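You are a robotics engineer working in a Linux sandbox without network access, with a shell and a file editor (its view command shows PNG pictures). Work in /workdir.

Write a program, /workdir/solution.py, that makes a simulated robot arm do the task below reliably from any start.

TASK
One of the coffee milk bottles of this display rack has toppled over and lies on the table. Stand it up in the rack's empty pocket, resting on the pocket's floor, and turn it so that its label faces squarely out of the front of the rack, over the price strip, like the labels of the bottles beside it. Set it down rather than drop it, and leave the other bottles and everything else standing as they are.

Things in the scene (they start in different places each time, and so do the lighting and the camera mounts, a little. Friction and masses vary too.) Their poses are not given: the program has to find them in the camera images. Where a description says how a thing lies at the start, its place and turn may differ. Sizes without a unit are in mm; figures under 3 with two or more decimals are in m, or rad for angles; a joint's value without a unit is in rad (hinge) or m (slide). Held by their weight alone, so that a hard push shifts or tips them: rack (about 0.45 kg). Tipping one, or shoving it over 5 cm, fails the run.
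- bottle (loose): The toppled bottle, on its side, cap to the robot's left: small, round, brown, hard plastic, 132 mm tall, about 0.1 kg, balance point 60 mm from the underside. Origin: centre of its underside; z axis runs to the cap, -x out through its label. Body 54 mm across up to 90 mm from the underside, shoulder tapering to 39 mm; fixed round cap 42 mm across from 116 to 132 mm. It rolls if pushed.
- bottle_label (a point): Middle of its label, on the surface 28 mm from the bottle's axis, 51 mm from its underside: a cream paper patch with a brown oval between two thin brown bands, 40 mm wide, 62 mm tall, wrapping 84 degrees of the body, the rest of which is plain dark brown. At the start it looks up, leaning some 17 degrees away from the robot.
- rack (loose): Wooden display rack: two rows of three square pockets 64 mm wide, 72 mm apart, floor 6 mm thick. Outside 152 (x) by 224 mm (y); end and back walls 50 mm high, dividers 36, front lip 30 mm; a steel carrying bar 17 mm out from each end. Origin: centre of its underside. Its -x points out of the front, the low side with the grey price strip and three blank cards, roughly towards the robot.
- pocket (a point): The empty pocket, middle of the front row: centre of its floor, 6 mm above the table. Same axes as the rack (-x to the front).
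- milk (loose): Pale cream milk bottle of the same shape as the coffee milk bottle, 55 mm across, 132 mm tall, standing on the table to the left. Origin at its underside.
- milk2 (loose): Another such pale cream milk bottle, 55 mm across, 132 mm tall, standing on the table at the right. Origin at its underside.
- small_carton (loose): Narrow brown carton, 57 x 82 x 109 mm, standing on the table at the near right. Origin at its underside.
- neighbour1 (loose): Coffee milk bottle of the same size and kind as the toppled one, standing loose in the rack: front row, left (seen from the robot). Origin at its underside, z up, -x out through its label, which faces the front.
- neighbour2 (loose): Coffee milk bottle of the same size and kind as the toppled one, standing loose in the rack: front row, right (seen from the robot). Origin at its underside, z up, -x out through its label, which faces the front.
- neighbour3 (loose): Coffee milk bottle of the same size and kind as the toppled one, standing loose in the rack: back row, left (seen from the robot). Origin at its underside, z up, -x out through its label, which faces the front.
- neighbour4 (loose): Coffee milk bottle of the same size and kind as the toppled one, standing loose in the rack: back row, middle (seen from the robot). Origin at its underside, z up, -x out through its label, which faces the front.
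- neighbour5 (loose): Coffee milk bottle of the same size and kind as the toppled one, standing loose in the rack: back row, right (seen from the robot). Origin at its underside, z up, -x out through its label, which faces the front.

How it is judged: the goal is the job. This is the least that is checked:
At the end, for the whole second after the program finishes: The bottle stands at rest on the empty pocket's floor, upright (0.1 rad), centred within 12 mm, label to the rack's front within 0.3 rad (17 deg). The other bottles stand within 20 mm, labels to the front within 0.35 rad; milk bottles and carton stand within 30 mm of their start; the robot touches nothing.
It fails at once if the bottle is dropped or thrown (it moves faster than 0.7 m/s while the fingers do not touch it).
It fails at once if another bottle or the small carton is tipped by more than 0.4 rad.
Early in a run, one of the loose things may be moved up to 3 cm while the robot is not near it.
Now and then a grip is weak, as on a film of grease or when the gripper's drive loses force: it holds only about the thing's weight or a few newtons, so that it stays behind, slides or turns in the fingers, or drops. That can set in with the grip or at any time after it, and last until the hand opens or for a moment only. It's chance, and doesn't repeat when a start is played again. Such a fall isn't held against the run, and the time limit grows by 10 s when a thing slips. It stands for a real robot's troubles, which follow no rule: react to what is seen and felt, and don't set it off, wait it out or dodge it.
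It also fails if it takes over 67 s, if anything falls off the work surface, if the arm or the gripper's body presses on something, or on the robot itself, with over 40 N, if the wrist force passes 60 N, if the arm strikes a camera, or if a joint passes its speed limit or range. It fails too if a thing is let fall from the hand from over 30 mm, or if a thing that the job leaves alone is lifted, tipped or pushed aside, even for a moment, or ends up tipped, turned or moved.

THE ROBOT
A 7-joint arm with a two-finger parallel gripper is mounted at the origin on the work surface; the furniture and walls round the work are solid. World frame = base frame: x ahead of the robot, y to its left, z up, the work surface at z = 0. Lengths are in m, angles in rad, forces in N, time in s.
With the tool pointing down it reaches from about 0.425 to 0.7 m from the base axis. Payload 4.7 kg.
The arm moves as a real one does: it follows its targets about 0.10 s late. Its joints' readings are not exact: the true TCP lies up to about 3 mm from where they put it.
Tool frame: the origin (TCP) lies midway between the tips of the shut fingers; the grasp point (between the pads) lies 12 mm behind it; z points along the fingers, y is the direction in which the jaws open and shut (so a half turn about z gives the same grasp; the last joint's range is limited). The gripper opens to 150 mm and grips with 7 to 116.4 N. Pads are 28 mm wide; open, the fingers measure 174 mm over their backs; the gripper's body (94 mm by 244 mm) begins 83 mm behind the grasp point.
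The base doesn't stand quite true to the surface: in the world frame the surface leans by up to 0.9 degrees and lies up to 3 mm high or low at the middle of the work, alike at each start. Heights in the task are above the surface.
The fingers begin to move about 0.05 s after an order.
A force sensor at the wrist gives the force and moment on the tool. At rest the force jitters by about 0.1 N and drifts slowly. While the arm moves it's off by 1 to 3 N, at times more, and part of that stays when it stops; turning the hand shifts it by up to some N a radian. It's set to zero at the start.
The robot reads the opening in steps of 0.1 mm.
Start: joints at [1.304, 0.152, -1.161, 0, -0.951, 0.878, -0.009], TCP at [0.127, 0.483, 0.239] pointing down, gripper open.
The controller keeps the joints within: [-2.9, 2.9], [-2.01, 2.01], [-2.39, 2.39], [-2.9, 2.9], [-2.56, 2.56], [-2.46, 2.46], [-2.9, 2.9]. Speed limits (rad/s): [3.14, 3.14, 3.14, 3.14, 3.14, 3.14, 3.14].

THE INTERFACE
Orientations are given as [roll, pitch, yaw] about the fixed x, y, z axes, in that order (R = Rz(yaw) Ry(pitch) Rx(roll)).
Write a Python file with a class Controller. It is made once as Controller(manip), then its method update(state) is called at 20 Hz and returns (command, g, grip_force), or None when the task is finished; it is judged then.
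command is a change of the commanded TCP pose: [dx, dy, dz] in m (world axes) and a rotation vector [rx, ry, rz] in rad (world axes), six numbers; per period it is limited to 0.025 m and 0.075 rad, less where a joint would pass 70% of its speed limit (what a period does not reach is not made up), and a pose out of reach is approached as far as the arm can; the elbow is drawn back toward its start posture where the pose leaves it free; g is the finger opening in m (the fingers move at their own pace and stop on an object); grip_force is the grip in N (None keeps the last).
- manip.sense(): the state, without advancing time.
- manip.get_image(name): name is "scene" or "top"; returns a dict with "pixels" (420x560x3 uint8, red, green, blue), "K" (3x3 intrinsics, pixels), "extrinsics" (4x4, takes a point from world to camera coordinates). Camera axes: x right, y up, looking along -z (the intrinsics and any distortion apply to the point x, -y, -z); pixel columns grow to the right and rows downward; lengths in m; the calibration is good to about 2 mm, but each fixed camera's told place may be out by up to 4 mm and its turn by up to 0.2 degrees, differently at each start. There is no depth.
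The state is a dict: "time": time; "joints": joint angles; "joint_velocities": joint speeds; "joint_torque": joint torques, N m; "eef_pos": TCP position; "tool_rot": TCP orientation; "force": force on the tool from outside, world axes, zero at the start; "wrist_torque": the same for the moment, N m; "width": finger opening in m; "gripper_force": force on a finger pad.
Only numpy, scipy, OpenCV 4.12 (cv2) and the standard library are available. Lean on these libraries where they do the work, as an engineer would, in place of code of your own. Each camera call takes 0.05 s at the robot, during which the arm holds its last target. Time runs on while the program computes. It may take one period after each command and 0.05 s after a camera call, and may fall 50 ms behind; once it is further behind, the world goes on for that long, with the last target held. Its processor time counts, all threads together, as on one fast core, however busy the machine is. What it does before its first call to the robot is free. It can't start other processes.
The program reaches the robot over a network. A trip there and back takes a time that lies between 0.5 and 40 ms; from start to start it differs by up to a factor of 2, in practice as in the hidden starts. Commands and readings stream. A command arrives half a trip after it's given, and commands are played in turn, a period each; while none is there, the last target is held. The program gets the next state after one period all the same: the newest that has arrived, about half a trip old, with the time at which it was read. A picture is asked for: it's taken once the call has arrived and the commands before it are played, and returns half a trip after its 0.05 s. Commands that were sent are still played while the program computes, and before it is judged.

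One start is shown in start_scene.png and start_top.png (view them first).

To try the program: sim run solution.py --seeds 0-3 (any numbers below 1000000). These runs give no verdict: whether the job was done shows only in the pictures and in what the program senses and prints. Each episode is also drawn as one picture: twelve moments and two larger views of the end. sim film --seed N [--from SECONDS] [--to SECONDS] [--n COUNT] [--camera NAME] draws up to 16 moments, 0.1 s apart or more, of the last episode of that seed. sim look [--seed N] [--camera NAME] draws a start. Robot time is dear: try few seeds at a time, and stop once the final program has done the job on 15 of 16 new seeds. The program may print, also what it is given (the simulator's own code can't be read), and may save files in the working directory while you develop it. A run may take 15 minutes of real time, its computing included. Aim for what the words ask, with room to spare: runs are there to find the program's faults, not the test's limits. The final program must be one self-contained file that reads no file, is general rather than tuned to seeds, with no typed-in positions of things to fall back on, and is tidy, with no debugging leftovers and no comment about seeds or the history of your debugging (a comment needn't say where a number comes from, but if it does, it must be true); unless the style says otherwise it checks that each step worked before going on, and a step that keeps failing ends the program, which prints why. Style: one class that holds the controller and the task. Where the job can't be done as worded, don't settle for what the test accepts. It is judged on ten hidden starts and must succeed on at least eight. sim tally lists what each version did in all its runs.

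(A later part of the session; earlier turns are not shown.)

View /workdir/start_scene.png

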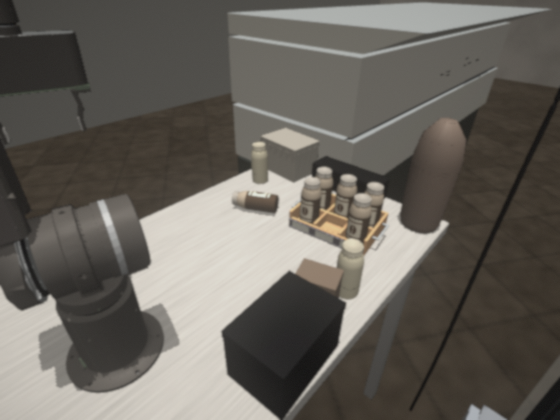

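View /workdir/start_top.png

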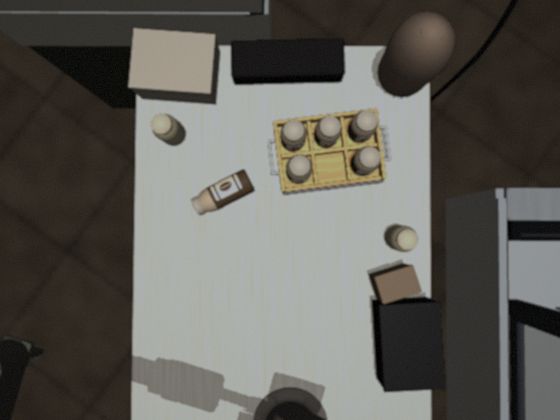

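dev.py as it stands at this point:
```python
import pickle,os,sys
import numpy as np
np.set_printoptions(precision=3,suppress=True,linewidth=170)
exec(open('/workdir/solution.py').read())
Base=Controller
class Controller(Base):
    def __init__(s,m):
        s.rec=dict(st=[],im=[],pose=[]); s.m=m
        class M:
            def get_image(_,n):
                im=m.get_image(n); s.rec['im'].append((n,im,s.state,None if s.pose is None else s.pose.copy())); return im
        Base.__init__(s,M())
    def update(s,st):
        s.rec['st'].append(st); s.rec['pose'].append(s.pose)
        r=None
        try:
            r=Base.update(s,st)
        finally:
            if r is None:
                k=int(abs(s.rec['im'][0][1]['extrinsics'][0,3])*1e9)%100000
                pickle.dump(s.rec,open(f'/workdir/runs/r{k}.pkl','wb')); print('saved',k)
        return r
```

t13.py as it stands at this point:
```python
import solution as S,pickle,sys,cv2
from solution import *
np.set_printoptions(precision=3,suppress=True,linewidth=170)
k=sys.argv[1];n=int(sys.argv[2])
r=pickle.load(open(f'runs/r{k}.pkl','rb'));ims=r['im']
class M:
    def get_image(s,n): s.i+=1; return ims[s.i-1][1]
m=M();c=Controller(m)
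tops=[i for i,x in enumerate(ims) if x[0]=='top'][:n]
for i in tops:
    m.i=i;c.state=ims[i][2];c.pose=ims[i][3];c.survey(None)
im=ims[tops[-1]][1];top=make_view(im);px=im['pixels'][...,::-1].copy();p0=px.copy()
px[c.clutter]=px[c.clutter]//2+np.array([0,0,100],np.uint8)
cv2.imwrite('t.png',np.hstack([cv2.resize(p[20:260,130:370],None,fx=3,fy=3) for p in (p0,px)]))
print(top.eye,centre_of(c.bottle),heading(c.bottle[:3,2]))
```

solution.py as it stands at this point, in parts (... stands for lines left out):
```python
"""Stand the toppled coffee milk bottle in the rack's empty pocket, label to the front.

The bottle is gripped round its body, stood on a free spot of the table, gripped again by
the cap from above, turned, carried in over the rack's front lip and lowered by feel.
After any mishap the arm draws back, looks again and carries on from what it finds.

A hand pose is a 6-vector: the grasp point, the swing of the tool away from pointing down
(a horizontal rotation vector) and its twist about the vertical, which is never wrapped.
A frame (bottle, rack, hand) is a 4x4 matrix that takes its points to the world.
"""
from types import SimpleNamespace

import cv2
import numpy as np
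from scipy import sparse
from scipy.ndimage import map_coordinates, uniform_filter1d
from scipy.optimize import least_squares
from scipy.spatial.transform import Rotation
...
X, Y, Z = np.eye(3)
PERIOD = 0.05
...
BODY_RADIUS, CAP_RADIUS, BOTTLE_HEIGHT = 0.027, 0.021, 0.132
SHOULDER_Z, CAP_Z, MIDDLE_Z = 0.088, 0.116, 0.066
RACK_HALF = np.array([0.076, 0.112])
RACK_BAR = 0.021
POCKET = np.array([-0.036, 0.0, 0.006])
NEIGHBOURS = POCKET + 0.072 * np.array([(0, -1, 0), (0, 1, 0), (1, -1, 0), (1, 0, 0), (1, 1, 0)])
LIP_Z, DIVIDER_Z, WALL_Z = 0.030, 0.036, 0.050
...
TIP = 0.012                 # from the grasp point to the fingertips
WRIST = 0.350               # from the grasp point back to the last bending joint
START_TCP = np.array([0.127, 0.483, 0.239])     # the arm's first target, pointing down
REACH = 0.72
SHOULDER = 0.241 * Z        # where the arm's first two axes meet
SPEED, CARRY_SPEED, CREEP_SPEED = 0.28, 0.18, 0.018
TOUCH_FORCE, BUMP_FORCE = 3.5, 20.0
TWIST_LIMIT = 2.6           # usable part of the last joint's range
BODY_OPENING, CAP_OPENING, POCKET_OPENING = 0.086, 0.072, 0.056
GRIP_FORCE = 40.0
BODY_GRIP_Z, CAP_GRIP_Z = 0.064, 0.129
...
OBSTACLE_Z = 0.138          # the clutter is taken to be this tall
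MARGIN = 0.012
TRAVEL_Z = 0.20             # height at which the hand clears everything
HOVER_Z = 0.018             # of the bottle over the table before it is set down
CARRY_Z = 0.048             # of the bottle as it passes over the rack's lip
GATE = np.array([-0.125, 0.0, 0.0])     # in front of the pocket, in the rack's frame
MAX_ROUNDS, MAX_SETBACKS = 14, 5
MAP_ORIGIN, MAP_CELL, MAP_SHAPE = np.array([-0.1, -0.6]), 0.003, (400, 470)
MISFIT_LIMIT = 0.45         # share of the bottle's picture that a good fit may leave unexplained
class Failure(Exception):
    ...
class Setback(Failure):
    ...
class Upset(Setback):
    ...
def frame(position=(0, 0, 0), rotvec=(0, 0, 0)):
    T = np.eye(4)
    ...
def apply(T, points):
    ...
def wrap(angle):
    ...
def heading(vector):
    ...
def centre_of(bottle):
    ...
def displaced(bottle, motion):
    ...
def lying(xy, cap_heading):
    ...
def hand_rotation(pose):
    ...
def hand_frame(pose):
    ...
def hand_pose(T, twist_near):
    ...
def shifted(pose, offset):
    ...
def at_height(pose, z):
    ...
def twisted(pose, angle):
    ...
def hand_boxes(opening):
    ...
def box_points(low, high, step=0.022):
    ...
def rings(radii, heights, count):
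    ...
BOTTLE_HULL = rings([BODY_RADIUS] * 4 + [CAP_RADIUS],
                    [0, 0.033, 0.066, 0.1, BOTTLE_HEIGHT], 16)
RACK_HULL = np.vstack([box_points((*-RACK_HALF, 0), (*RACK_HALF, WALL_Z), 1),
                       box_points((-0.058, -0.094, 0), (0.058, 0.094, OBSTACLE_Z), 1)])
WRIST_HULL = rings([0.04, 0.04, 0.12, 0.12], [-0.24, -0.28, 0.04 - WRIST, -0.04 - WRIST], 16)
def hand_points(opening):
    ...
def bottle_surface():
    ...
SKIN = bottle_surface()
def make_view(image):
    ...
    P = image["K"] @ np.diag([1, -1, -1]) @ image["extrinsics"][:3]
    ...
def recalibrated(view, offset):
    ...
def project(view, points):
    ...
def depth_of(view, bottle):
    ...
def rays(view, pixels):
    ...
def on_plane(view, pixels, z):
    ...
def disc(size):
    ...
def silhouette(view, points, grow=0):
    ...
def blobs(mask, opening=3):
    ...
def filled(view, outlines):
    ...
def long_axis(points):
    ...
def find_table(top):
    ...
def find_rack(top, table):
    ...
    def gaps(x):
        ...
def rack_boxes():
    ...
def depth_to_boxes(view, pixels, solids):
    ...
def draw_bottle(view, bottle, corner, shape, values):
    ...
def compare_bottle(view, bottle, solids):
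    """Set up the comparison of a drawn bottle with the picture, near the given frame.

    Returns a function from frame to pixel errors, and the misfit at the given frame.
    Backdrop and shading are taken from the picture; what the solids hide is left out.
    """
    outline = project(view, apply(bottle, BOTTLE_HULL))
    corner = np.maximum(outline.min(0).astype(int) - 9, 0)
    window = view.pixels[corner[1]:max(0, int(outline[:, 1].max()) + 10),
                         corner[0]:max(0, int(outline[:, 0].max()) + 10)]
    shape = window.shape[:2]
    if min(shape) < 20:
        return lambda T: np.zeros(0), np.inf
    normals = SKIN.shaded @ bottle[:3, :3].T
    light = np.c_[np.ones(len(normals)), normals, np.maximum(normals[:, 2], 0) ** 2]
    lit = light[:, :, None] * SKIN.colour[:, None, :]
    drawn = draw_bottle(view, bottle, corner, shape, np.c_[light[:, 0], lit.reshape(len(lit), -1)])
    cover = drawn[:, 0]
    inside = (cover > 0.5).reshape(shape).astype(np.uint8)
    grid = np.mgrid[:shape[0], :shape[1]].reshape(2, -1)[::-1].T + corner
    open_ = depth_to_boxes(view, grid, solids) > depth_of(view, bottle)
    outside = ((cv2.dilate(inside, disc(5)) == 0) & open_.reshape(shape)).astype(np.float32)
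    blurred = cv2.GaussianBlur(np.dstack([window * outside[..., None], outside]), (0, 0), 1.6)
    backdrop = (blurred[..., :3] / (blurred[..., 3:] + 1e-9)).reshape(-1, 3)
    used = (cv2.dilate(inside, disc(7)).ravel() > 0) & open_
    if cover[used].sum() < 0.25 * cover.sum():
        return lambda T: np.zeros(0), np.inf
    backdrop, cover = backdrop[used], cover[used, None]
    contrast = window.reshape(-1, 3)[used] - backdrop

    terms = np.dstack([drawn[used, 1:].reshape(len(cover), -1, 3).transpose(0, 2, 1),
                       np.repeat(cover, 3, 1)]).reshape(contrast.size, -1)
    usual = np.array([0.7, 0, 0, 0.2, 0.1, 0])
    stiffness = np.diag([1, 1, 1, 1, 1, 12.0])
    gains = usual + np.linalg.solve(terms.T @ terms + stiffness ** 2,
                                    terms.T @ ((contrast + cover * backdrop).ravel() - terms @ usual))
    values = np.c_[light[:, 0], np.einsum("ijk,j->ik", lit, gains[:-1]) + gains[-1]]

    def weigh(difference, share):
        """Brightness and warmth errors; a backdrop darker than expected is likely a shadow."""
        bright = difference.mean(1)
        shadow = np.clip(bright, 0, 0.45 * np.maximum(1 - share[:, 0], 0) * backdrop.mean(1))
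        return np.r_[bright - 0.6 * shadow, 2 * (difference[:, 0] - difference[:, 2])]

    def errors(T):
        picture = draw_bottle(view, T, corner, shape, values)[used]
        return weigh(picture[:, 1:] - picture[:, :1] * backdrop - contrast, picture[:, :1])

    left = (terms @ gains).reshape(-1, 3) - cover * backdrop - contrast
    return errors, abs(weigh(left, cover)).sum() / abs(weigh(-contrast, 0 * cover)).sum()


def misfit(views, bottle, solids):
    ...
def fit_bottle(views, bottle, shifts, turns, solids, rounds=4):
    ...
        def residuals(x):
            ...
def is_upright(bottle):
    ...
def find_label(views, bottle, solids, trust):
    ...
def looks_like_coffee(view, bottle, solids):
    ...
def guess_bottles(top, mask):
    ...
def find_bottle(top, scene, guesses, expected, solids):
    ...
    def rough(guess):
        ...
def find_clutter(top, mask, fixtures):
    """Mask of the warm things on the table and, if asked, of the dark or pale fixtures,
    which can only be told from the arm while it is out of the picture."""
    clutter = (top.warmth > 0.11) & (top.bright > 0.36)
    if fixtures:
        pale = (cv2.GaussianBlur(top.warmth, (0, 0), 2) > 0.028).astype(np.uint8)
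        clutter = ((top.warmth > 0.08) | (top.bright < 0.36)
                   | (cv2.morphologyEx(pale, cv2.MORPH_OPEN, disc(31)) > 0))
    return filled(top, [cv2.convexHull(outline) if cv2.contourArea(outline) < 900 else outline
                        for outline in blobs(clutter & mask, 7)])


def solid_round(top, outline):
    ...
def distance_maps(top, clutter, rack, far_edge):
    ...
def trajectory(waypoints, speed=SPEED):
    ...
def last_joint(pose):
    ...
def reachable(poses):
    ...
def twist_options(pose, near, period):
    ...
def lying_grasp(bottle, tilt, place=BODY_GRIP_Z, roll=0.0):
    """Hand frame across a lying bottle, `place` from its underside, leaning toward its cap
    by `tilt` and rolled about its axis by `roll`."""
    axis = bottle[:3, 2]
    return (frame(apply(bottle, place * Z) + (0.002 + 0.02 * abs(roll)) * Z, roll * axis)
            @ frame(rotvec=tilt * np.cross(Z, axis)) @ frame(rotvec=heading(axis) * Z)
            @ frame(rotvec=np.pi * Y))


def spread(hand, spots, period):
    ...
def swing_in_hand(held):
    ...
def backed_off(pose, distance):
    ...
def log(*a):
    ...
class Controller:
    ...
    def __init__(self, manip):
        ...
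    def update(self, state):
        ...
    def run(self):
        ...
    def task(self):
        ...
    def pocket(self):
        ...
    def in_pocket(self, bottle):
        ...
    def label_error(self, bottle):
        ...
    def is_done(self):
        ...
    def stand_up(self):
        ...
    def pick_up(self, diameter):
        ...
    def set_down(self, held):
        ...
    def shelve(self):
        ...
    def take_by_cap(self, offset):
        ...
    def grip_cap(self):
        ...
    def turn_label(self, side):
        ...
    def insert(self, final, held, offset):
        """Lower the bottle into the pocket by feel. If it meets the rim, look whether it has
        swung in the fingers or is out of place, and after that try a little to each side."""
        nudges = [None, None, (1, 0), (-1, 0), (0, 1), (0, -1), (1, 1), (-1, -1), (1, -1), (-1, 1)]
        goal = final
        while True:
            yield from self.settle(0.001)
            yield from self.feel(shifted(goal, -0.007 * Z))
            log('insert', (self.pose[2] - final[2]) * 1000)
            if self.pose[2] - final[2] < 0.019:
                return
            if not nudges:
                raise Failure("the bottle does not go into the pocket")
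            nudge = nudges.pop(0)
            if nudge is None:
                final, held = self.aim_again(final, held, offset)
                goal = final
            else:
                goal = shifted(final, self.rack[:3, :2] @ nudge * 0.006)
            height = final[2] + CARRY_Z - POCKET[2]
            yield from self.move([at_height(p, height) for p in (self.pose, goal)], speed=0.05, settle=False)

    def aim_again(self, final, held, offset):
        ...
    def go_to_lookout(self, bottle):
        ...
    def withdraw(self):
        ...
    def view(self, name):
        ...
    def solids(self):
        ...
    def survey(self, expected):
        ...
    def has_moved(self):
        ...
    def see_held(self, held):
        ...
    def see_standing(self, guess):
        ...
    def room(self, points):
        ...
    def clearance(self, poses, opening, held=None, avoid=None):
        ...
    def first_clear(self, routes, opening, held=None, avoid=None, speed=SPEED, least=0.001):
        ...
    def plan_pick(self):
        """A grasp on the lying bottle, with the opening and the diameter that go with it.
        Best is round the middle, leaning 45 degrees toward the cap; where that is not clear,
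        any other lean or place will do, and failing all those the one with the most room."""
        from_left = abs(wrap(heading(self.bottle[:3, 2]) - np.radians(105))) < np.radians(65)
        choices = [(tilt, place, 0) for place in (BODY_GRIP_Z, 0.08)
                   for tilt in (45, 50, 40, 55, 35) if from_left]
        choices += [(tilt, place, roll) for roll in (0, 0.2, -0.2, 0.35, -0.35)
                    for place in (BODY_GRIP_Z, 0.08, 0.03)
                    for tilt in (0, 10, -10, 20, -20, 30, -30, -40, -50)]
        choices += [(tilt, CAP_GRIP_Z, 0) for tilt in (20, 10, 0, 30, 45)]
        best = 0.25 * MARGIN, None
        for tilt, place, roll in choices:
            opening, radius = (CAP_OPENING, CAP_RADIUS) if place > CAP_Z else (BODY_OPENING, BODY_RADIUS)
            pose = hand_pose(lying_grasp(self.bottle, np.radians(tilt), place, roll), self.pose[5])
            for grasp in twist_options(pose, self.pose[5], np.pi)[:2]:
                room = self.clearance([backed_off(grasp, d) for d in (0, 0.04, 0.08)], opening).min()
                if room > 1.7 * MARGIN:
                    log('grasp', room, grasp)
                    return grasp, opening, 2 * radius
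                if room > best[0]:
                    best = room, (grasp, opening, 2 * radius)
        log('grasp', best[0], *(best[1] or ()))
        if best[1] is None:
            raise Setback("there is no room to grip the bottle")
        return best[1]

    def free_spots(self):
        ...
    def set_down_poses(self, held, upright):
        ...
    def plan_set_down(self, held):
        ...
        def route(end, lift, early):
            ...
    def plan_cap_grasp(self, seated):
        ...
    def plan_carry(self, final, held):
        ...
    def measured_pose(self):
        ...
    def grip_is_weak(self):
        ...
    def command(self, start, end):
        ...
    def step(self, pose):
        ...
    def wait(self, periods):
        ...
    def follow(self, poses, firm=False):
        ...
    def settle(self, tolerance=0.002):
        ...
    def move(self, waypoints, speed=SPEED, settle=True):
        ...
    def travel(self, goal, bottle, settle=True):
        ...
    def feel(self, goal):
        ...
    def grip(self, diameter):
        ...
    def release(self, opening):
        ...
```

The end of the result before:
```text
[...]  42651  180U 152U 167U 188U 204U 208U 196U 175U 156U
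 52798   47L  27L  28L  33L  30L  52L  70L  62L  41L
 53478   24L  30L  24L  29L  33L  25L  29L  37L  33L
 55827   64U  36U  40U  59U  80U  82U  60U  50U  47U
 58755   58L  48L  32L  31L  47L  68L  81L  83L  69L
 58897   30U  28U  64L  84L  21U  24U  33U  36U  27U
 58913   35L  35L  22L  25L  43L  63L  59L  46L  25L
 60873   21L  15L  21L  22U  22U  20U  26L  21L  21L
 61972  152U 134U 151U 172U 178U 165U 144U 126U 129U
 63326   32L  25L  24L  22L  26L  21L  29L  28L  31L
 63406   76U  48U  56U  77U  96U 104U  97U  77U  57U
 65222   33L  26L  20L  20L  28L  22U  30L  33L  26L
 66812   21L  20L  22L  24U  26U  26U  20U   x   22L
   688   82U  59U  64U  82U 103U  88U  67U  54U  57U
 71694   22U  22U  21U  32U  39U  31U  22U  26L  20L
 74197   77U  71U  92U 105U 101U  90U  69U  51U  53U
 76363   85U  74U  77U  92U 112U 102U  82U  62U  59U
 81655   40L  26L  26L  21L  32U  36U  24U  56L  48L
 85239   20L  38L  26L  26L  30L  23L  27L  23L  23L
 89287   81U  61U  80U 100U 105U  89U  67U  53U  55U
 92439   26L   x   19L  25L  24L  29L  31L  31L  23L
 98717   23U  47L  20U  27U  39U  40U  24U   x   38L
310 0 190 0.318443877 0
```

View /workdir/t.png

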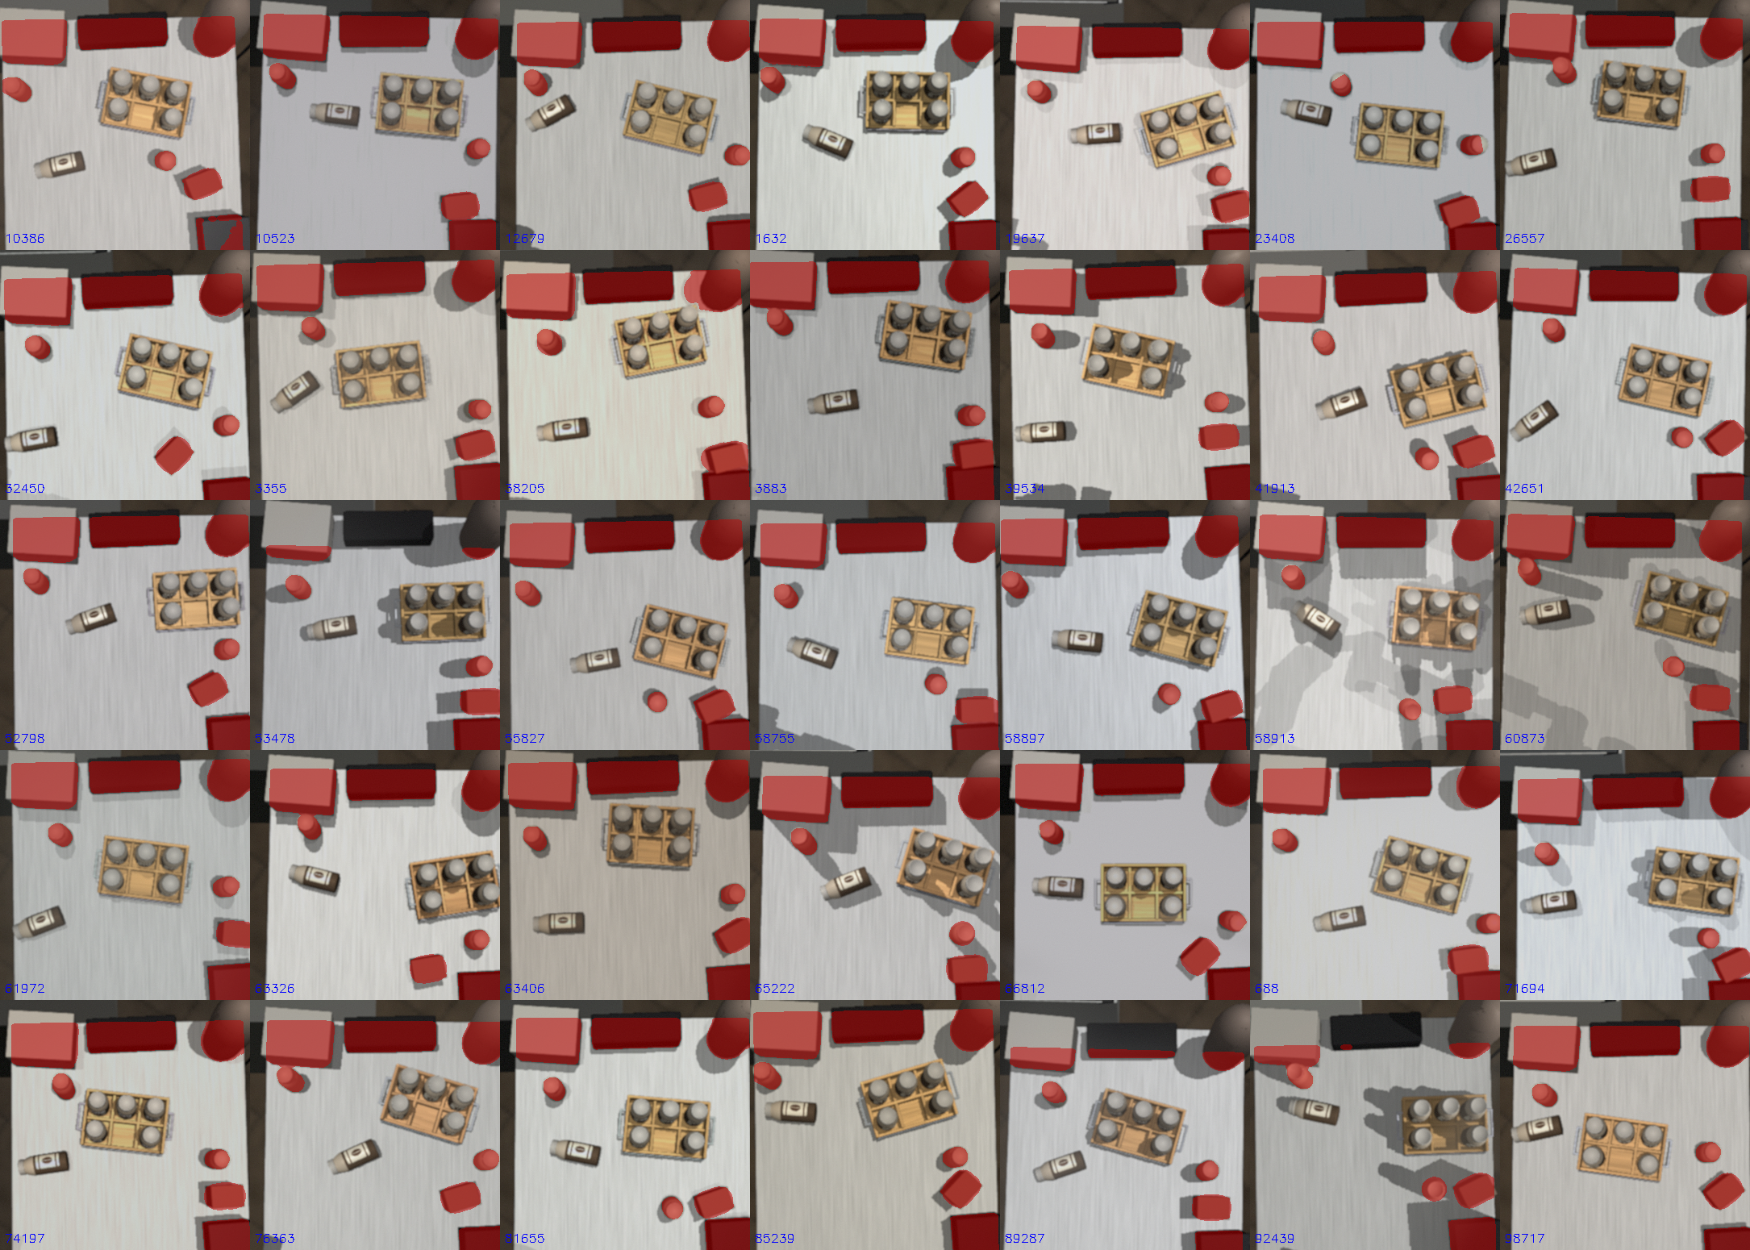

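```bash
cd /workdir && sed -i 's/(0, 0), 2) > 0.028)/(0, 0), 2) > 0.032)/' solution.py && sim run dev.py --seeds 32 > o.txt 2>&1; grep -v -E "coffee|cand|clutter|standing|^ *held [0-9]" o.txt | cut -c1-170; sim film --seed 32 --from 9 --to 17 --n 12; sim tally | tail -3
```

```text
seed 32: ran (50.03 s, 3.49 s of it while the program computed)
  peaks (forces smoothed over 0.04 s; joint_speed as a share of its limit): {'wrist_N': 13.08, 'joint_speed': 0.5}
  printed:
    survey 0.0 rack [ 0.511 -0.036] -0.106
    survey 2.675 rack [ 0.511 -0.036] -0.106
    pocket [ 67.412 191.299] -3.026
    grasp 0.023 [ 0.577  0.213  0.036 -0.077 -0.341  1.348]
    moved? [11.805  6.808  0.   ] 0.74
    survey 7.442 rack [ 0.511 -0.036] -0.106
    pocket [ 91.026 201.688] -3.03
    grasp 0.023 [ 0.601  0.221  0.036 -0.076 -0.342  1.352]
    moved? [-0.672 -2.41   0.   ] 0.422
    touch False 0.607 36.432 35.437
    grip 13.258 52.116 39.968
    set down False [ 0.354  0.183  0.053  0.    -0.     1.396] 2.0 0.064
    in hand True 0.0 [0. 0. 0.]
    touch True 6.096 36.248 34.251
    survey 20.608 rack [ 0.511 -0.036] -0.106
    pocket [-145.436  135.966] -3.054
    grasp 0.08 [ 0.357  0.181  0.029 -0.771  0.149  1.38 ]
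    moved? [0.044 0.063 0.   ] 0.215
    touch False 0.103 29.255 28.57
    grip 25.083 52.621 39.97
    The grip on the body gives at 25.2 s; taking a new one.
    touch False -0.789 28.366 28.428
    grip 26.933 52.621 40.0
    set down True [ 0.354  0.186  0.082 -0.641 -0.449 -0.96 ] 2.3 0.082
    in hand True 0.061 [ 8.525 -0.571  2.857]
    touch True 6.988 73.443 71.206
    survey 34.142 rack [ 0.511 -0.036] -0.106
    bias -8.41
    pocket [-140.743  214.676] 0.072
    moved? [-0.005  0.86   0.   ] 0.16
    grip 37.892 41.107 39.927
    touch True 7.17 128.432 124.424
    turn 0.072 -0.117 [1.256 3.312 0.   ] -0.258
    held cap [ -3.834   6.17  128.403]
    carry low True
    touch True 4.768 136.428 135.003
    insert 2.425
    survey 48.283 rack [ 0.511 -0.036] -0.106
    pocket [ 1.057 -3.491] 0.079
    Done: the bottle stands in the pocket, label to the front.
    saved 23408
seed 32 drawn, picture: /workdir/pics/film_64_32.png
1 run
picture: /workdir/pics/part_3_32.png
version 11, f_rim.py: 2 runs, on seeds 18-19; peak wrist force 15 N, highest fall 0 mm, largest shift of a thing to be left alone 3 mm
version 12, f_spin2.py: 1 runs, on seeds 20; peak wrist force 12 N, highest fall 17 mm, largest shift of a thing to be left alone 0 mm
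The program as it stands hasn't run.
```

View /workdir/pics/part_3_32.png

```bash
cd /workdir && sim tally | grep dev.py; grep -n "log(" solution.py | wc -l; sed -n '/^class Controller/,/def go_to_lookout/p' solution.py | sed -n 55,230p
```

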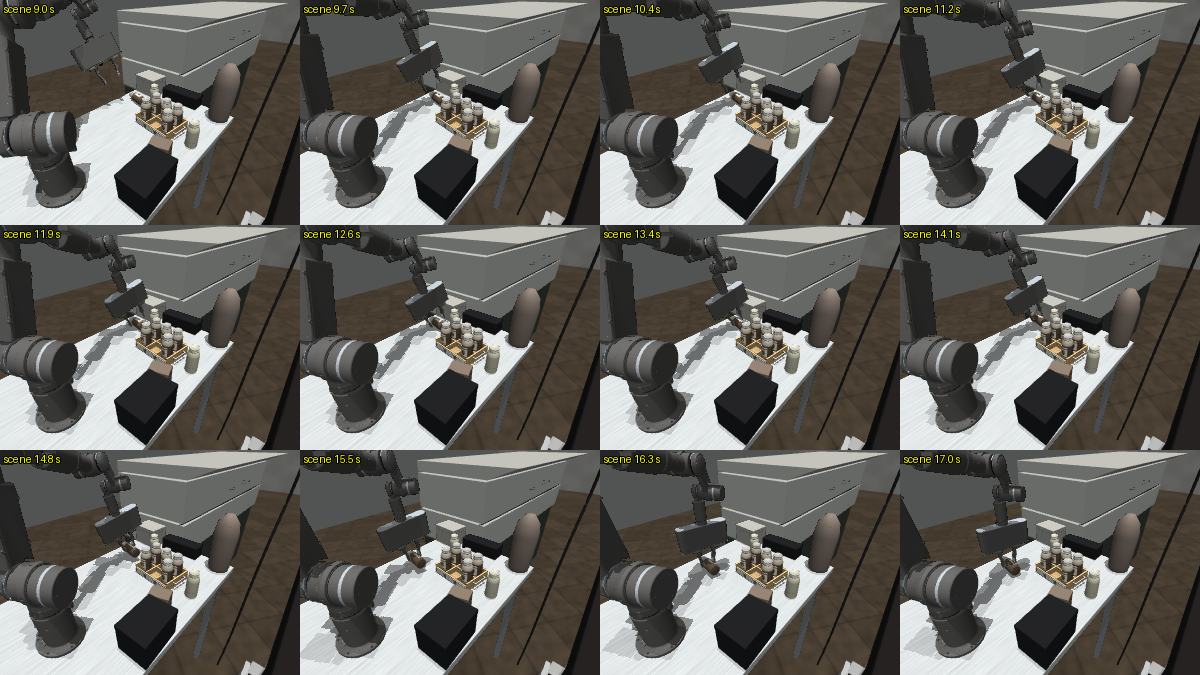

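```text
version 4, dev.py: 27 runs, on seeds 0-10,21-34; peak wrist force 18 N, highest fall 0 mm, largest shift of a thing to be left alone 2 mm
24
                if setbacks > MAX_SETBACKS:
                    raise
                print(f"Setback at {self.state['time']:.1f} s: {why}.")
        raise Failure("the bottle keeps ending up in the wrong place")

    def pocket(self):
        return self.rack @ frame(POCKET)

    def in_pocket(self, bottle):
        return is_upright(bottle) and np.linalg.norm((bottle - self.pocket())[:2, 3]) < 0.012

    def label_error(self, bottle):
        return wrap(heading(self.rack[:3, 0]) - heading(bottle[:3, 0]))

    def is_done(self):
        log('pocket', (np.linalg.inv(self.pocket()) @ self.bottle)[:2, 3] * 1000, self.label_error(self.side))
        return self.in_pocket(self.bottle) and abs(self.label_error(self.side)) < 0.2

    def stand_up(self):
        """Pick the lying bottle up and stand it on a free spot. If the hand cannot lean far
        enough for that, lay it down where it can. Returns where the bottle should now be."""
        grasp, self.opening, diameter = self.plan_pick()
        yield from self.travel(backed_off(grasp, 0.08), self.bottle)
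        if self.has_moved():
            return self.bottle
        yield from self.move([backed_off(grasp, 0.012)], speed=0.15)
        if (yield from self.feel(grasp)):
            yield from self.move([shifted(self.pose, 0.002 * Z)])
        held = np.linalg.inv(hand_frame(self.pose)) @ self.bottle
        held[1, 3] = 0      # the jaws centre it
        yield from self.pick_up(diameter)
        held = yield from self.set_down(held)
        self.released = hand_frame(self.measured_pose())
        placed = self.released @ held
        yield from self.release(self.opening)
        yield from self.move([backed_off(self.pose, 0.09)], speed=0.2, settle=False)
        if is_upright(placed):
            return frame([*placed[:2, 3], 0], heading(placed[:3, 0]) * Z)
        return lying(centre_of(placed)[:2], heading(placed[:3, 2]))

    def pick_up(self, diameter):
        """Grip the lying bottle and lift it. If the grip is weak, lay it back and grip again."""
        grasp, lifted = self.pose, shifted(self.pose, 0.028 * Z)
        for _ in range(3):
            yield from self.grip(diameter)
            try:
                yield from self.follow([*trajectory([grasp, lifted], 0.1), lifted, lifted], firm=True)
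                return
            except Upset:
                if not self.grip_is_weak():
                    raise
            print(f"The grip on the body gives at {self.state['time']:.1f} s; taking a new one.")
            yield from self.feel(shifted(grasp, -0.001 * Z))
            yield from self.release(self.opening)
            yield from self.move([grasp])
        raise Setback("the grip on the body keeps giving")

    def set_down(self, held):
        """Bring the bottle over a free spot and lower it until it touches; if it is to stand,
        first see that it is upright. `held` is its frame in the hand, returned as last seen."""
        for _ in range(3):
            path, upright = self.plan_set_down(held)
            try:
                yield from self.follow(path, firm=not upright)
                yield from self.settle()
                arrived = True
            except Upset:
                if not upright:
                    raise
                yield from self.wait(6)
                arrived = False
            seen = self.see_held(held) if upright else held
            if seen is None and not arrived:
                raise Setback("the bottle is not to be seen in the hand")
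            if seen is None:
                seen = held     # hidden, but the fingers have felt no change
            log('in hand', arrived, np.arccos(min(1, seen[:3, 2] @ held[:3, 2])), (centre_of(seen) - centre_of(held)) * 1000)
            if arrived and seen[:3, 2] @ held[:3, 2] > np.cos(0.1):
                gap = max(apply(hand_frame(self.pose) @ T, BOTTLE_HULL)[:, 2].min() for T in (seen, held))
                yield from self.feel(shifted(self.pose, -min(gap + 0.01, self.pose[2] - 0.02) * Z))
                return held
            held = seen
        raise Setback("the bottle keeps turning in the fingers")

    def shelve(self):
        """Take the standing bottle by its cap, turn the label to the front and set it in
        the pocket. Returns where the bottle should now be."""
        seated = self.in_pocket(self.bottle)
        grasp = self.plan_cap_grasp(seated)
        self.opening = POCKET_OPENING if seated else CAP_OPENING
        yield from self.travel(shifted(grasp, 0.035 * Z), self.bottle)
        if self.has_moved():
            return self.bottle
        yield from self.move([grasp], speed=0.12)
        # The scene camera tells how far gripping and turning shift the bottle. Its place
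        # beforehand is the mean of the views with and without the hand's shadow.
        before = fit_bottle([self.view("scene")], self.side, [X, Y], [], self.solids())
        offset = (self.bottle - (before + self.side) / 2)[:3, 3]
        bottle = yield from self.take_by_cap(offset)
        self.opening = POCKET_OPENING
        turn = self.label_error(bottle)
        askew = wrap(2 * (self.pose[5] + turn - heading(self.rack[:3, 0]))) / 2
        if not seated and abs(turn) < 0.15 and abs(askew) < 0.5:
            held = np.linalg.inv(hand_frame(self.measured_pose())) @ bottle
            log('held cap', held[:3, 3] * 1000)
            final = twisted(self.pose, turn)
            final[:3] += self.pocket()[:3, 3] - (hand_frame(final) @ held)[:3, 3]
            yield from self.follow(trajectory([self.pose, shifted(self.pose, 0.01 * Z)]), firm=True)
            path = self.plan_carry(final, held)
            rise = np.argmax(path[:, 2] > self.pose[2] + 0.005)
            yield from self.follow(path[:rise], firm=True)
            yield from self.follow(path[rise:])     # from here on the pocket is the nearest rest
            yield from self.insert(final, held, offset)
            bottle = self.pocket()
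        yield from self.release(self.opening)
        yield from self.move([shifted(self.pose, 0.05 * Z)], speed=0.15, settle=False)
        return bottle

    def take_by_cap(self, offset):
        """Grip the cap and turn the label to the front, with a new grip if that one gives.
        Returns the bottle's frame, for which `offset` is added to the scene camera's places."""
        side = self.side
        for _ in range(3):
            yield from self.grip_cap()
            side, firm = yield from self.turn_label(side)
            if firm:
                return frame(offset) @ side
            print(f"The grip on the cap gives at {self.state['time']:.1f} s; taking a new one.")
            yield from self.release(self.opening)
            yield from self.wait(4)
            side = self.see_standing(side)
            cap = apply(side, CAP_GRIP_Z * Z) + offset + self.bias
            log('regrip', (cap - self.pose[:3]) * 1000)
            if np.linalg.norm((cap - self.pose[:3])[:2]) > 0.008:
                raise Setback("the bottle is no longer between the fingers")
            yield from self.move([np.r_[cap, self.pose[3:]]], speed=0.05)
        raise Setback("the grip on the cap keeps giving")

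    def grip_cap(self):
        """Shut on the cap; a wide grip means the shoulder, so try again a little higher."""
        for _ in range(3):
            yield from self.grip(2 * CAP_RADIUS)
            if self.state["width"] < 2 * CAP_RADIUS + 0.001:
                return
            yield from self.release(self.opening)
            yield from self.move([shifted(self.pose, 0.004 * Z)])
        raise Setback("the fingers keep missing the cap")

    def turn_label(self, side):
        """Lift the bottle a little, turn it and rest it again, until the label faces the
        front. Returns its frame by the scene camera, and whether the grip has held firm."""
        height = self.measured_pose()[2]
        for _ in range(3):
            if self.grip_is_weak():
                return side, False
            turn = self.label_error(side)
            turned = twisted(self.pose, turn)
            if not reachable(turned):
                break
            yield from self.move([shifted(p, 0.008 * Z) for p in (self.pose, turned)], speed=0.04)
            touched = yield from self.feel(at_height(turned, height - 0.004))
            side = self.see_standing(side @ frame(rotvec=turn * Z))
            log('turn', turn, self.label_error(side), (side - self.side)[:3, 3] * 1000, (self.measured_pose()[2] - height) * 1000)
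            if not touched or abs(self.measured_pose()[2] - height) > 0.003 or self.grip_is_weak():
                return side, False
            if abs(self.label_error(side)) < 0.15:
                break
        return side, True

    def insert(self, final, held, offset):
        """Lower the bottle into the pocket by feel. If it meets the rim, look whether it has
        swung in the fingers or is out of place, and after that try a little to each side."""
        nudges = [None, None, (1, 0), (-1, 0), (0, 1), (0, -1), (1, 1), (-1, -1), (1, -1), (-1, 1)]
        goal = final
        while True:
            yield from self.settle(0.001)
```

```bash
cd /workdir && cp solution.py solution_dbg.py && python - <<'E'
import re
s=open('solution.py').read()
s=re.sub(r"def log\(\*a\):\n.*\n\n\n","",s)
s=''.join(l for l in s.splitlines(True) if not l.lstrip().startswith('log('))
open('solution.py','w').write(s)
import ast
t=ast.parse(s)
names=[n.id for n in ast.walk(t) if isinstance(n,ast.Name) and isinstance(n.ctx,ast.Load)]+[n.attr for n in ast.walk(t) if isinstance(n,ast.Attribute) and isinstance(n.ctx,ast.Load)]
for n in ast.walk(t):
    if isinstance(n,ast.FunctionDef):
        if n.name not in names: print('unused def',n.name)
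        st={x.id for x in ast.walk(n) if isinstance(x,ast.Name) and isinstance(x.ctx,ast.Store)}|{a.arg for a in n.args.args}
        ld={x.id for x in ast.walk(n) if isinstance(x,ast.Name) and isinstance(x.ctx,ast.Load)}
        if st-ld-{'_','self'}: print(n.name,st-ld)
    if isinstance(n,ast.Name) and isinstance(n.ctx,ast.Store) and n.id.isupper() and n.id not in names: print('unused',n.id)
    if isinstance(n,ast.Attribute) and isinstance(n.ctx,ast.Store) and n.attr not in names: print('unused attr',n.attr)
for i,l in enumerate(s.splitlines(),1):
    if len(l)>100: print(i,len(l),l)
E
grep -n -i -E "seed|debug|log\b" solution.py; wc -l solution.py
```

```text
unused def __init__
unused def update
383 102                                     terms.T @ ((contrast + cover * backdrop).ravel() - terms @ usual))
455 101     warm = cv2.morphologyEx(((top.warmth > 0.085) & mask).astype(np.uint8), cv2.MORPH_CLOSE, disc(7))
471 105         options = [guess @ frame(rotvec=a * np.pi / 2 * Z) for a in range(1 if is_upright(guess) else 4)]
484 113         bottle = find_label([top, recalibrated(scene, offset)], bottle, solids, 0.02 if guess is expected else 0)
509 103     centre, size, angle = cv2.minAreaRect(on_plane(top, outline[:, 0], 0.09)[:, :2].astype(np.float32))
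644 101                 expected = yield from (self.shelve() if is_upright(self.bottle) else self.stand_up())
692 102                 yield from self.follow([*trajectory([grasp, lifted], 0.1), lifted, lifted], firm=True)
723 106                 gap = max(apply(hand_frame(self.pose) @ T, BOTTLE_HULL)[:, 2].min() for T in (seen, held))
830 109             yield from self.move([at_height(p, height) for p in (self.pose, goal)], speed=0.05, settle=False)
882 104         mask = self.table & ~silhouette(top, apply(hand_frame(self.pose), hand_points(self.opening)), 4)
901 101         self.maps = distance_maps(top, self.clutter, self.rack, np.sort(self.table_corners[:, 0])[2])
927 102             for guess in sorted(hand @ np.array(guesses), key=lambda T: misfit(views, T, solids))[:2]:
954 106                                 np.maximum(points[..., 2] - z, 0)) for z, distances in self.maps], axis=0)
1001 105             opening, radius = (CAP_OPENING, CAP_RADIUS) if place > CAP_Z else (BODY_OPENING, BODY_RADIUS)
1004 101                 room = self.clearance([backed_off(grasp, d) for d in (0, 0.04, 0.08)], opening).min()
1018 103         inland = np.array([cv2.pointPolygonTest(self.table_corners, spot[:2], True) for spot in spots])
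1052 101             costs = spot_costs + 0.05 * abs(poses[:, 5] - self.pose[5]) - 5 * np.minimum(room, 0.055)
1097 101         routes = ([*(at_height(shifted(gate, way), self.pose[2]) for way in [*detour, 0.03 * along]),
1110 104         T = frame(self.state["eef_pos"], Rotation.from_euler("xyz", self.state["tool_rot"]).as_rotvec())
1112 107         return hand_pose(T @ frame(-TIP * Z), joints[0] - joints[6] if self.pose is None else self.pose[5])
1121 102         yield np.r_[shift, (b * a.inv()).as_rotvec()], 0 if self.holding else self.opening, GRIP_FORCE
1216 solution.py
```

```bash
cd /workdir && cat > p6.py <<'E'
s=open('solution.py').read()
def rep(a,b):
    global s
    assert s.count(a)==1,(s.count(a),a)
    s=s.replace(a,b)
rep('''    gains = usual + np.linalg.solve(terms.T @ terms + stiffness ** 2,
                                    terms.T @ ((contrast + cover * backdrop).ravel() - terms @ usual))
''','''    surplus = (contrast + cover * backdrop).ravel() - terms @ usual
    gains = usual + np.linalg.solve(terms.T @ terms + stiffness ** 2, terms.T @ surplus)
''')
rep('''    warm = cv2.morphologyEx(((top.warmth > 0.085) & mask).astype(np.uint8), cv2.MORPH_CLOSE, disc(7))
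''','''    warm = ((top.warmth > 0.085) & mask).astype(np.uint8)
    warm = cv2.morphologyEx(warm, cv2.MORPH_CLOSE, disc(7))
''')
rep('''        options = [guess @ frame(rotvec=a * np.pi / 2 * Z) for a in range(1 if is_upright(guess) else 4)]
''','''        quarters = range(1 if is_upright(guess) else 4)
        options = [guess @ frame(rotvec=quarter * np.pi / 2 * Z) for quarter in quarters]
''')
rep('''        bottle = find_label([top, recalibrated(scene, offset)], bottle, solids, 0.02 if guess is expected else 0)
''','''        trust = 0.02 if guess is expected else 0
        bottle = find_label([top, recalibrated(scene, offset)], bottle, solids, trust)
''')
rep('''    centre, size, angle = cv2.minAreaRect(on_plane(top, outline[:, 0], 0.09)[:, :2].astype(np.float32))
''','''    points = on_plane(top, outline[:, 0], 0.09)[:, :2]
    centre, size, angle = cv2.minAreaRect(points.astype(np.float32))
''')
rep('''                expected = yield from (self.shelve() if is_upright(self.bottle) else self.stand_up())
''','''                next_step = self.shelve if is_upright(self.bottle) else self.stand_up
                expected = yield from next_step()
''')
rep('''        grasp, lifted = self.pose, shifted(self.pose, 0.028 * Z)
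''','''        grasp, lifted = self.pose, shifted(self.pose, 0.028 * Z)
        lift = [*trajectory([grasp, lifted], speed=0.1), lifted, lifted]
''')
rep("self.follow([*trajectory([grasp, lifted], 0.1), lifted, lifted], firm=True)","self.follow(lift, firm=True)")
rep('''                gap = max(apply(hand_frame(self.pose) @ T, BOTTLE_HULL)[:, 2].min() for T in (seen, held))
''','''                hand = hand_frame(self.pose)
                gap = max(apply(hand @ T, BOTTLE_HULL)[:, 2].min() for T in (seen, held))
''')
rep('''            height = final[2] + CARRY_Z - POCKET[2]
            yield from self.move([at_height(p, height) for p in (self.pose, goal)], speed=0.05, settle=False)
''','''            above = [at_height(p, final[2] + CARRY_Z - POCKET[2]) for p in (self.pose, goal)]
            yield from self.move(above, speed=0.05, settle=False)
''')
rep('''        mask = self.table & ~silhouette(top, apply(hand_frame(self.pose), hand_points(self.opening)), 4)
''','''        hand = apply(hand_frame(self.pose), hand_points(self.opening))
        mask = self.table & ~silhouette(top, hand, 4)
''')
rep('''        self.maps = distance_maps(top, self.clutter, self.rack, np.sort(self.table_corners[:, 0])[2])
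''','''        far_edge = np.sort(self.table_corners[:, 0])[2]
        self.maps = distance_maps(top, self.clutter, self.rack, far_edge)
''')
rep('''            for guess in sorted(hand @ np.array(guesses), key=lambda T: misfit(views, T, solids))[:2]:
''','''            ranked = sorted(hand @ np.array(guesses), key=lambda T: misfit(views, T, solids))
            for guess in ranked[:2]:
''')
rep('''                                np.maximum(points[..., 2] - z, 0)) for z, distances in self.maps], axis=0)
''','''                                np.maximum(points[..., 2] - z, 0))
                       for z, distances in self.maps], axis=0)
''')
rep('''            opening, radius = (CAP_OPENING, CAP_RADIUS) if place > CAP_Z else (BODY_OPENING, BODY_RADIUS)
''','''            opening = CAP_OPENING if place > CAP_Z else BODY_OPENING
            diameter = 2 * (CAP_RADIUS if place > CAP_Z else BODY_RADIUS)
''')
s=s.replace("opening, 2 * radius","opening, diameter")
rep('''                room = self.clearance([backed_off(grasp, d) for d in (0, 0.04, 0.08)], opening).min()
''','''                approach = [backed_off(grasp, distance) for distance in (0, 0.04, 0.08)]
                room = self.clearance(approach, opening).min()
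''')
rep('''np.array([cv2.pointPolygonTest(self.table_corners, spot[:2], True) for spot in spots])''','''np.array([cv2.pointPolygonTest(self.table_corners, s[:2], True) for s in spots])''')
rep('''            costs = spot_costs + 0.05 * abs(poses[:, 5] - self.pose[5]) - 5 * np.minimum(room, 0.055)
''','''            turning = abs(poses[:, 5] - self.pose[5])
            costs = spot_costs + 0.05 * turning - 5 * np.minimum(room, 0.055)
''')
rep('''        routes = ([*(at_height(shifted(gate, way), self.pose[2]) for way in [*detour, 0.03 * along]),
                   gate, shifted(inside, 0.04 * front), inside]
                  for gate in gates for detour in detours)
''','''
        def route(gate, detour):
            low = [at_height(shifted(gate, way), self.pose[2]) for way in [*detour, 0.03 * along]]
            return [*low, gate, shifted(inside, 0.04 * front), inside]

        routes = (route(gate, detour) for gate in gates for detour in detours)
''')
rep('''        T = frame(self.state["eef_pos"], Rotation.from_euler("xyz", self.state["tool_rot"]).as_rotvec())
        joints = self.state["joints"]
        return hand_pose(T @ frame(-TIP * Z), joints[0] - joints[6] if self.pose is None else self.pose[5])
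''','''        rotation, joints = Rotation.from_euler("xyz", self.state["tool_rot"]), self.state["joints"]
        hand = frame(self.state["eef_pos"], rotation.as_rotvec()) @ frame(-TIP * Z)
        return hand_pose(hand, joints[0] - joints[6] if self.pose is None else self.pose[5])
''')
rep('''        yield np.r_[shift, (b * a.inv()).as_rotvec()], 0 if self.holding else self.opening, GRIP_FORCE
''','''        turn = (b * a.inv()).as_rotvec()
        yield np.r_[shift, turn], 0 if self.holding else self.opening, GRIP_FORCE
''')
rep('''After any mishap the arm draws back, looks again and carries on from what it finds.
''','''A grip that gives is taken anew; after any other mishap the arm draws back, looks again
and carries on from what it finds.
''')
rep('''    """Hand frame across a lying bottle, `place` from its underside, leaning toward its cap
    by `tilt` and rolled about its axis by `roll`."""''','''    """Hand frame across a lying bottle, `place` from its underside, leaning toward its cap
    by `tilt`, rolled about its axis by `roll` and raised to keep the lower finger off the table."""''')
open('solution.py','w').write(s)
E
python p6.py && awk 'length>100' solution.py; python -c "import solution" && cat > fin.sh <<'E'
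sim run solution.py --seeds $1 2>&1 | grep -v "drawn\|printed:"
E
bash fin.sh 100-103
```

```text
seed 100: ran (51.39 s, 3.41 s of it while the program computed)
  peaks (forces smoothed over 0.04 s; joint_speed as a share of its limit): {'wrist_N': 11.93, 'joint_speed': 0.52}
    The grip on the body gives at 26.1 s; taking a new one.
    Done: the bottle stands in the pocket, label to the front.
seed 101: ran (47.68 s, 3.09 s of it while the program computed)
  peaks (forces smoothed over 0.04 s; joint_speed as a share of its limit): {'wrist_N': 9.87, 'joint_speed': 0.47}
    Done: the bottle stands in the pocket, label to the front.
seed 102: ran (31.17 s, 2.21 s of it while the program computed)
  peaks (forces smoothed over 0.04 s; joint_speed as a share of its limit): {'wrist_N': 15.95, 'joint_speed': 0.45}
    Done: the bottle stands in the pocket, label to the front.
seed 103: ran (33.57 s, 2.08 s of it while the program computed)
  peaks (forces smoothed over 0.04 s; joint_speed as a share of its limit): {'wrist_N': 9.63, 'joint_speed': 0.51}
    Done: the bottle stands in the pocket, label to the front.
4 run
```

```bash
cd /workdir && bash fin.sh 104-107; ls -t pics | head -8
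```

```text
seed 104: ran (35.59 s, 2.39 s of it while the program computed)
  peaks (forces smoothed over 0.04 s; joint_speed as a share of its limit): {'wrist_N': 13.15, 'joint_speed': 0.49}
    The grip on the body gives at 10.5 s; taking a new one.
    Done: the bottle stands in the pocket, label to the front.
seed 105: ran (45.19 s, 2.6 s of it while the program computed)
  peaks (forces smoothed over 0.04 s; joint_speed as a share of its limit): {'wrist_N': 13.35, 'joint_speed': 0.44}
    The grip on the body gives at 8.2 s; taking a new one.
    Done: the bottle stands in the pocket, label to the front.
seed 106: ran (36.97 s, 2.75 s of it while the program computed)
  peaks (forces smoothed over 0.04 s; joint_speed as a share of its limit): {'wrist_N': 9.72, 'joint_speed': 0.45}
    The grip on the cap gives at 22.5 s; taking a new one.
    Done: the bottle stands in the pocket, label to the front.
seed 107: ran (44.74 s, 3.07 s of it while the program computed)
  peaks (forces smoothed over 0.04 s; joint_speed as a share of its limit): {'wrist_N': 7.56, 'joint_speed': 0.55}
    Done: the bottle stands in the pocket, label to the front.
4 run
film_72_107.png
film_72_106.png
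film_72_105.png
film_72_104.png
film_68_103.png
film_68_102.png
film_68_101.png
film_68_100.png
```

View /workdir/pics/film_72_106.png

```bash
cd /workdir && bash fin.sh 108-111
```

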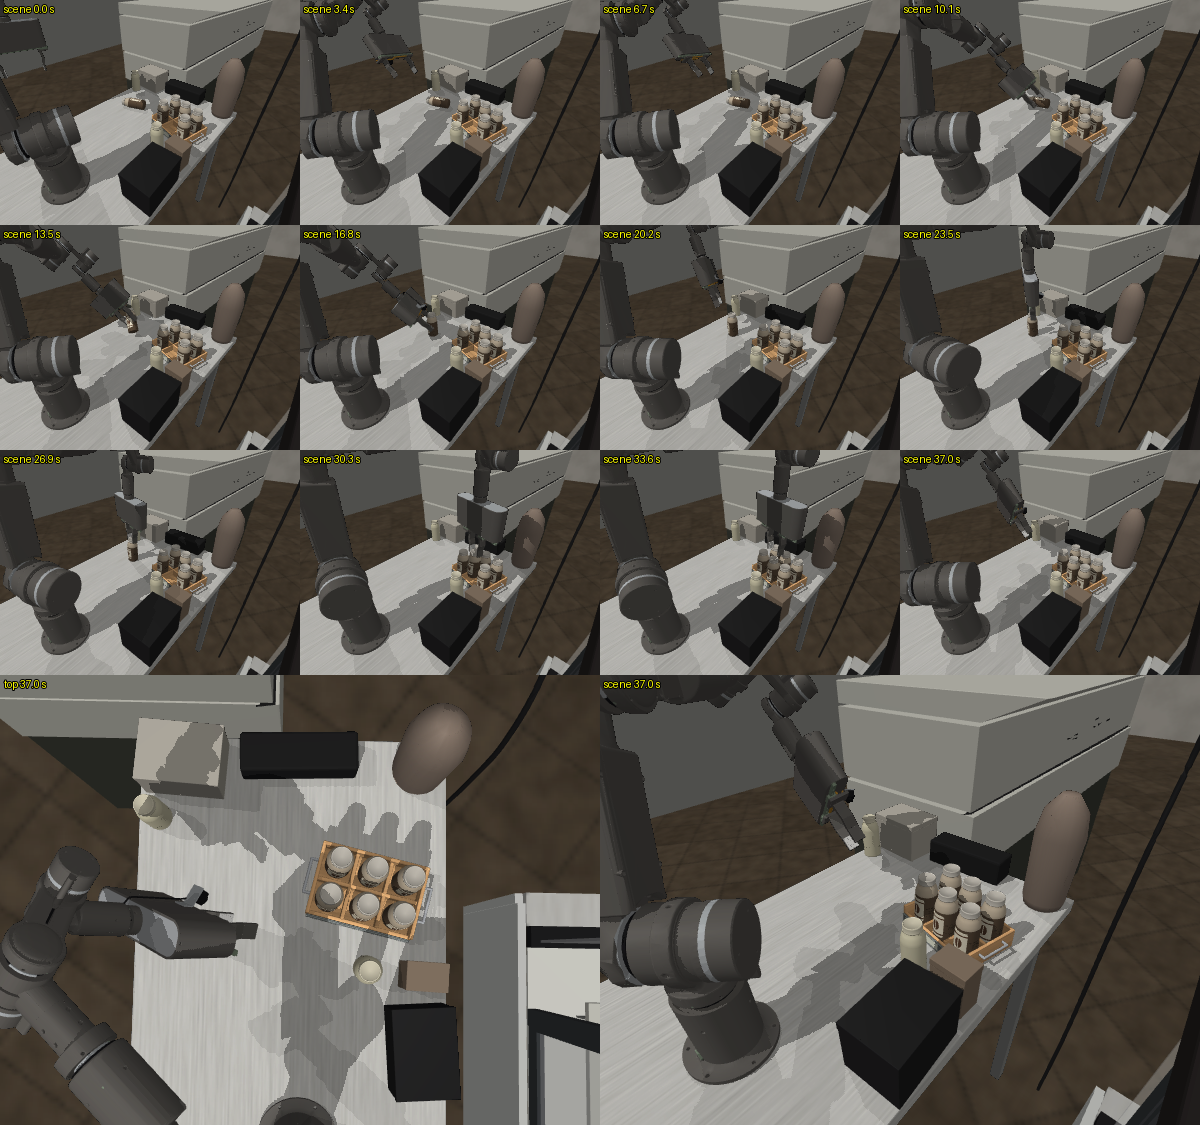

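```text
seed 108: ran (32.18 s, 2.48 s of it while the program computed)
  peaks (forces smoothed over 0.04 s; joint_speed as a share of its limit): {'wrist_N': 12.44, 'joint_speed': 0.42}
    Done: the bottle stands in the pocket, label to the front.
seed 109: ran (32.2 s, 2.2 s of it while the program computed)
  peaks (forces smoothed over 0.04 s; joint_speed as a share of its limit): {'wrist_N': 7.59, 'joint_speed': 0.46}
    Done: the bottle stands in the pocket, label to the front.
seed 110: ran (48.86 s, 3.2 s of it while the program computed)
  peaks (forces smoothed over 0.04 s; joint_speed as a share of its limit): {'wrist_N': 10.21, 'joint_speed': 0.44}
    Done: the bottle stands in the pocket, label to the front.
seed 111: stopped at 67.00 s: out of time (67.0 s, 5.85 s of it while the program computed)
  peaks (forces smoothed over 0.04 s; joint_speed as a share of its limit): {'wrist_N': 7.08, 'joint_speed': 0.43}
    Setback at 14.2 s: there is no room to set the bottle down.
    Setback at 25.4 s: there is no room to set the bottle down.
    Setback at 36.5 s: there is no room to set the bottle down.
    Setback at 47.5 s: there is no room to set the bottle down.
    Setback at 58.8 s: there is no room to set the bottle down.
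4 run
```

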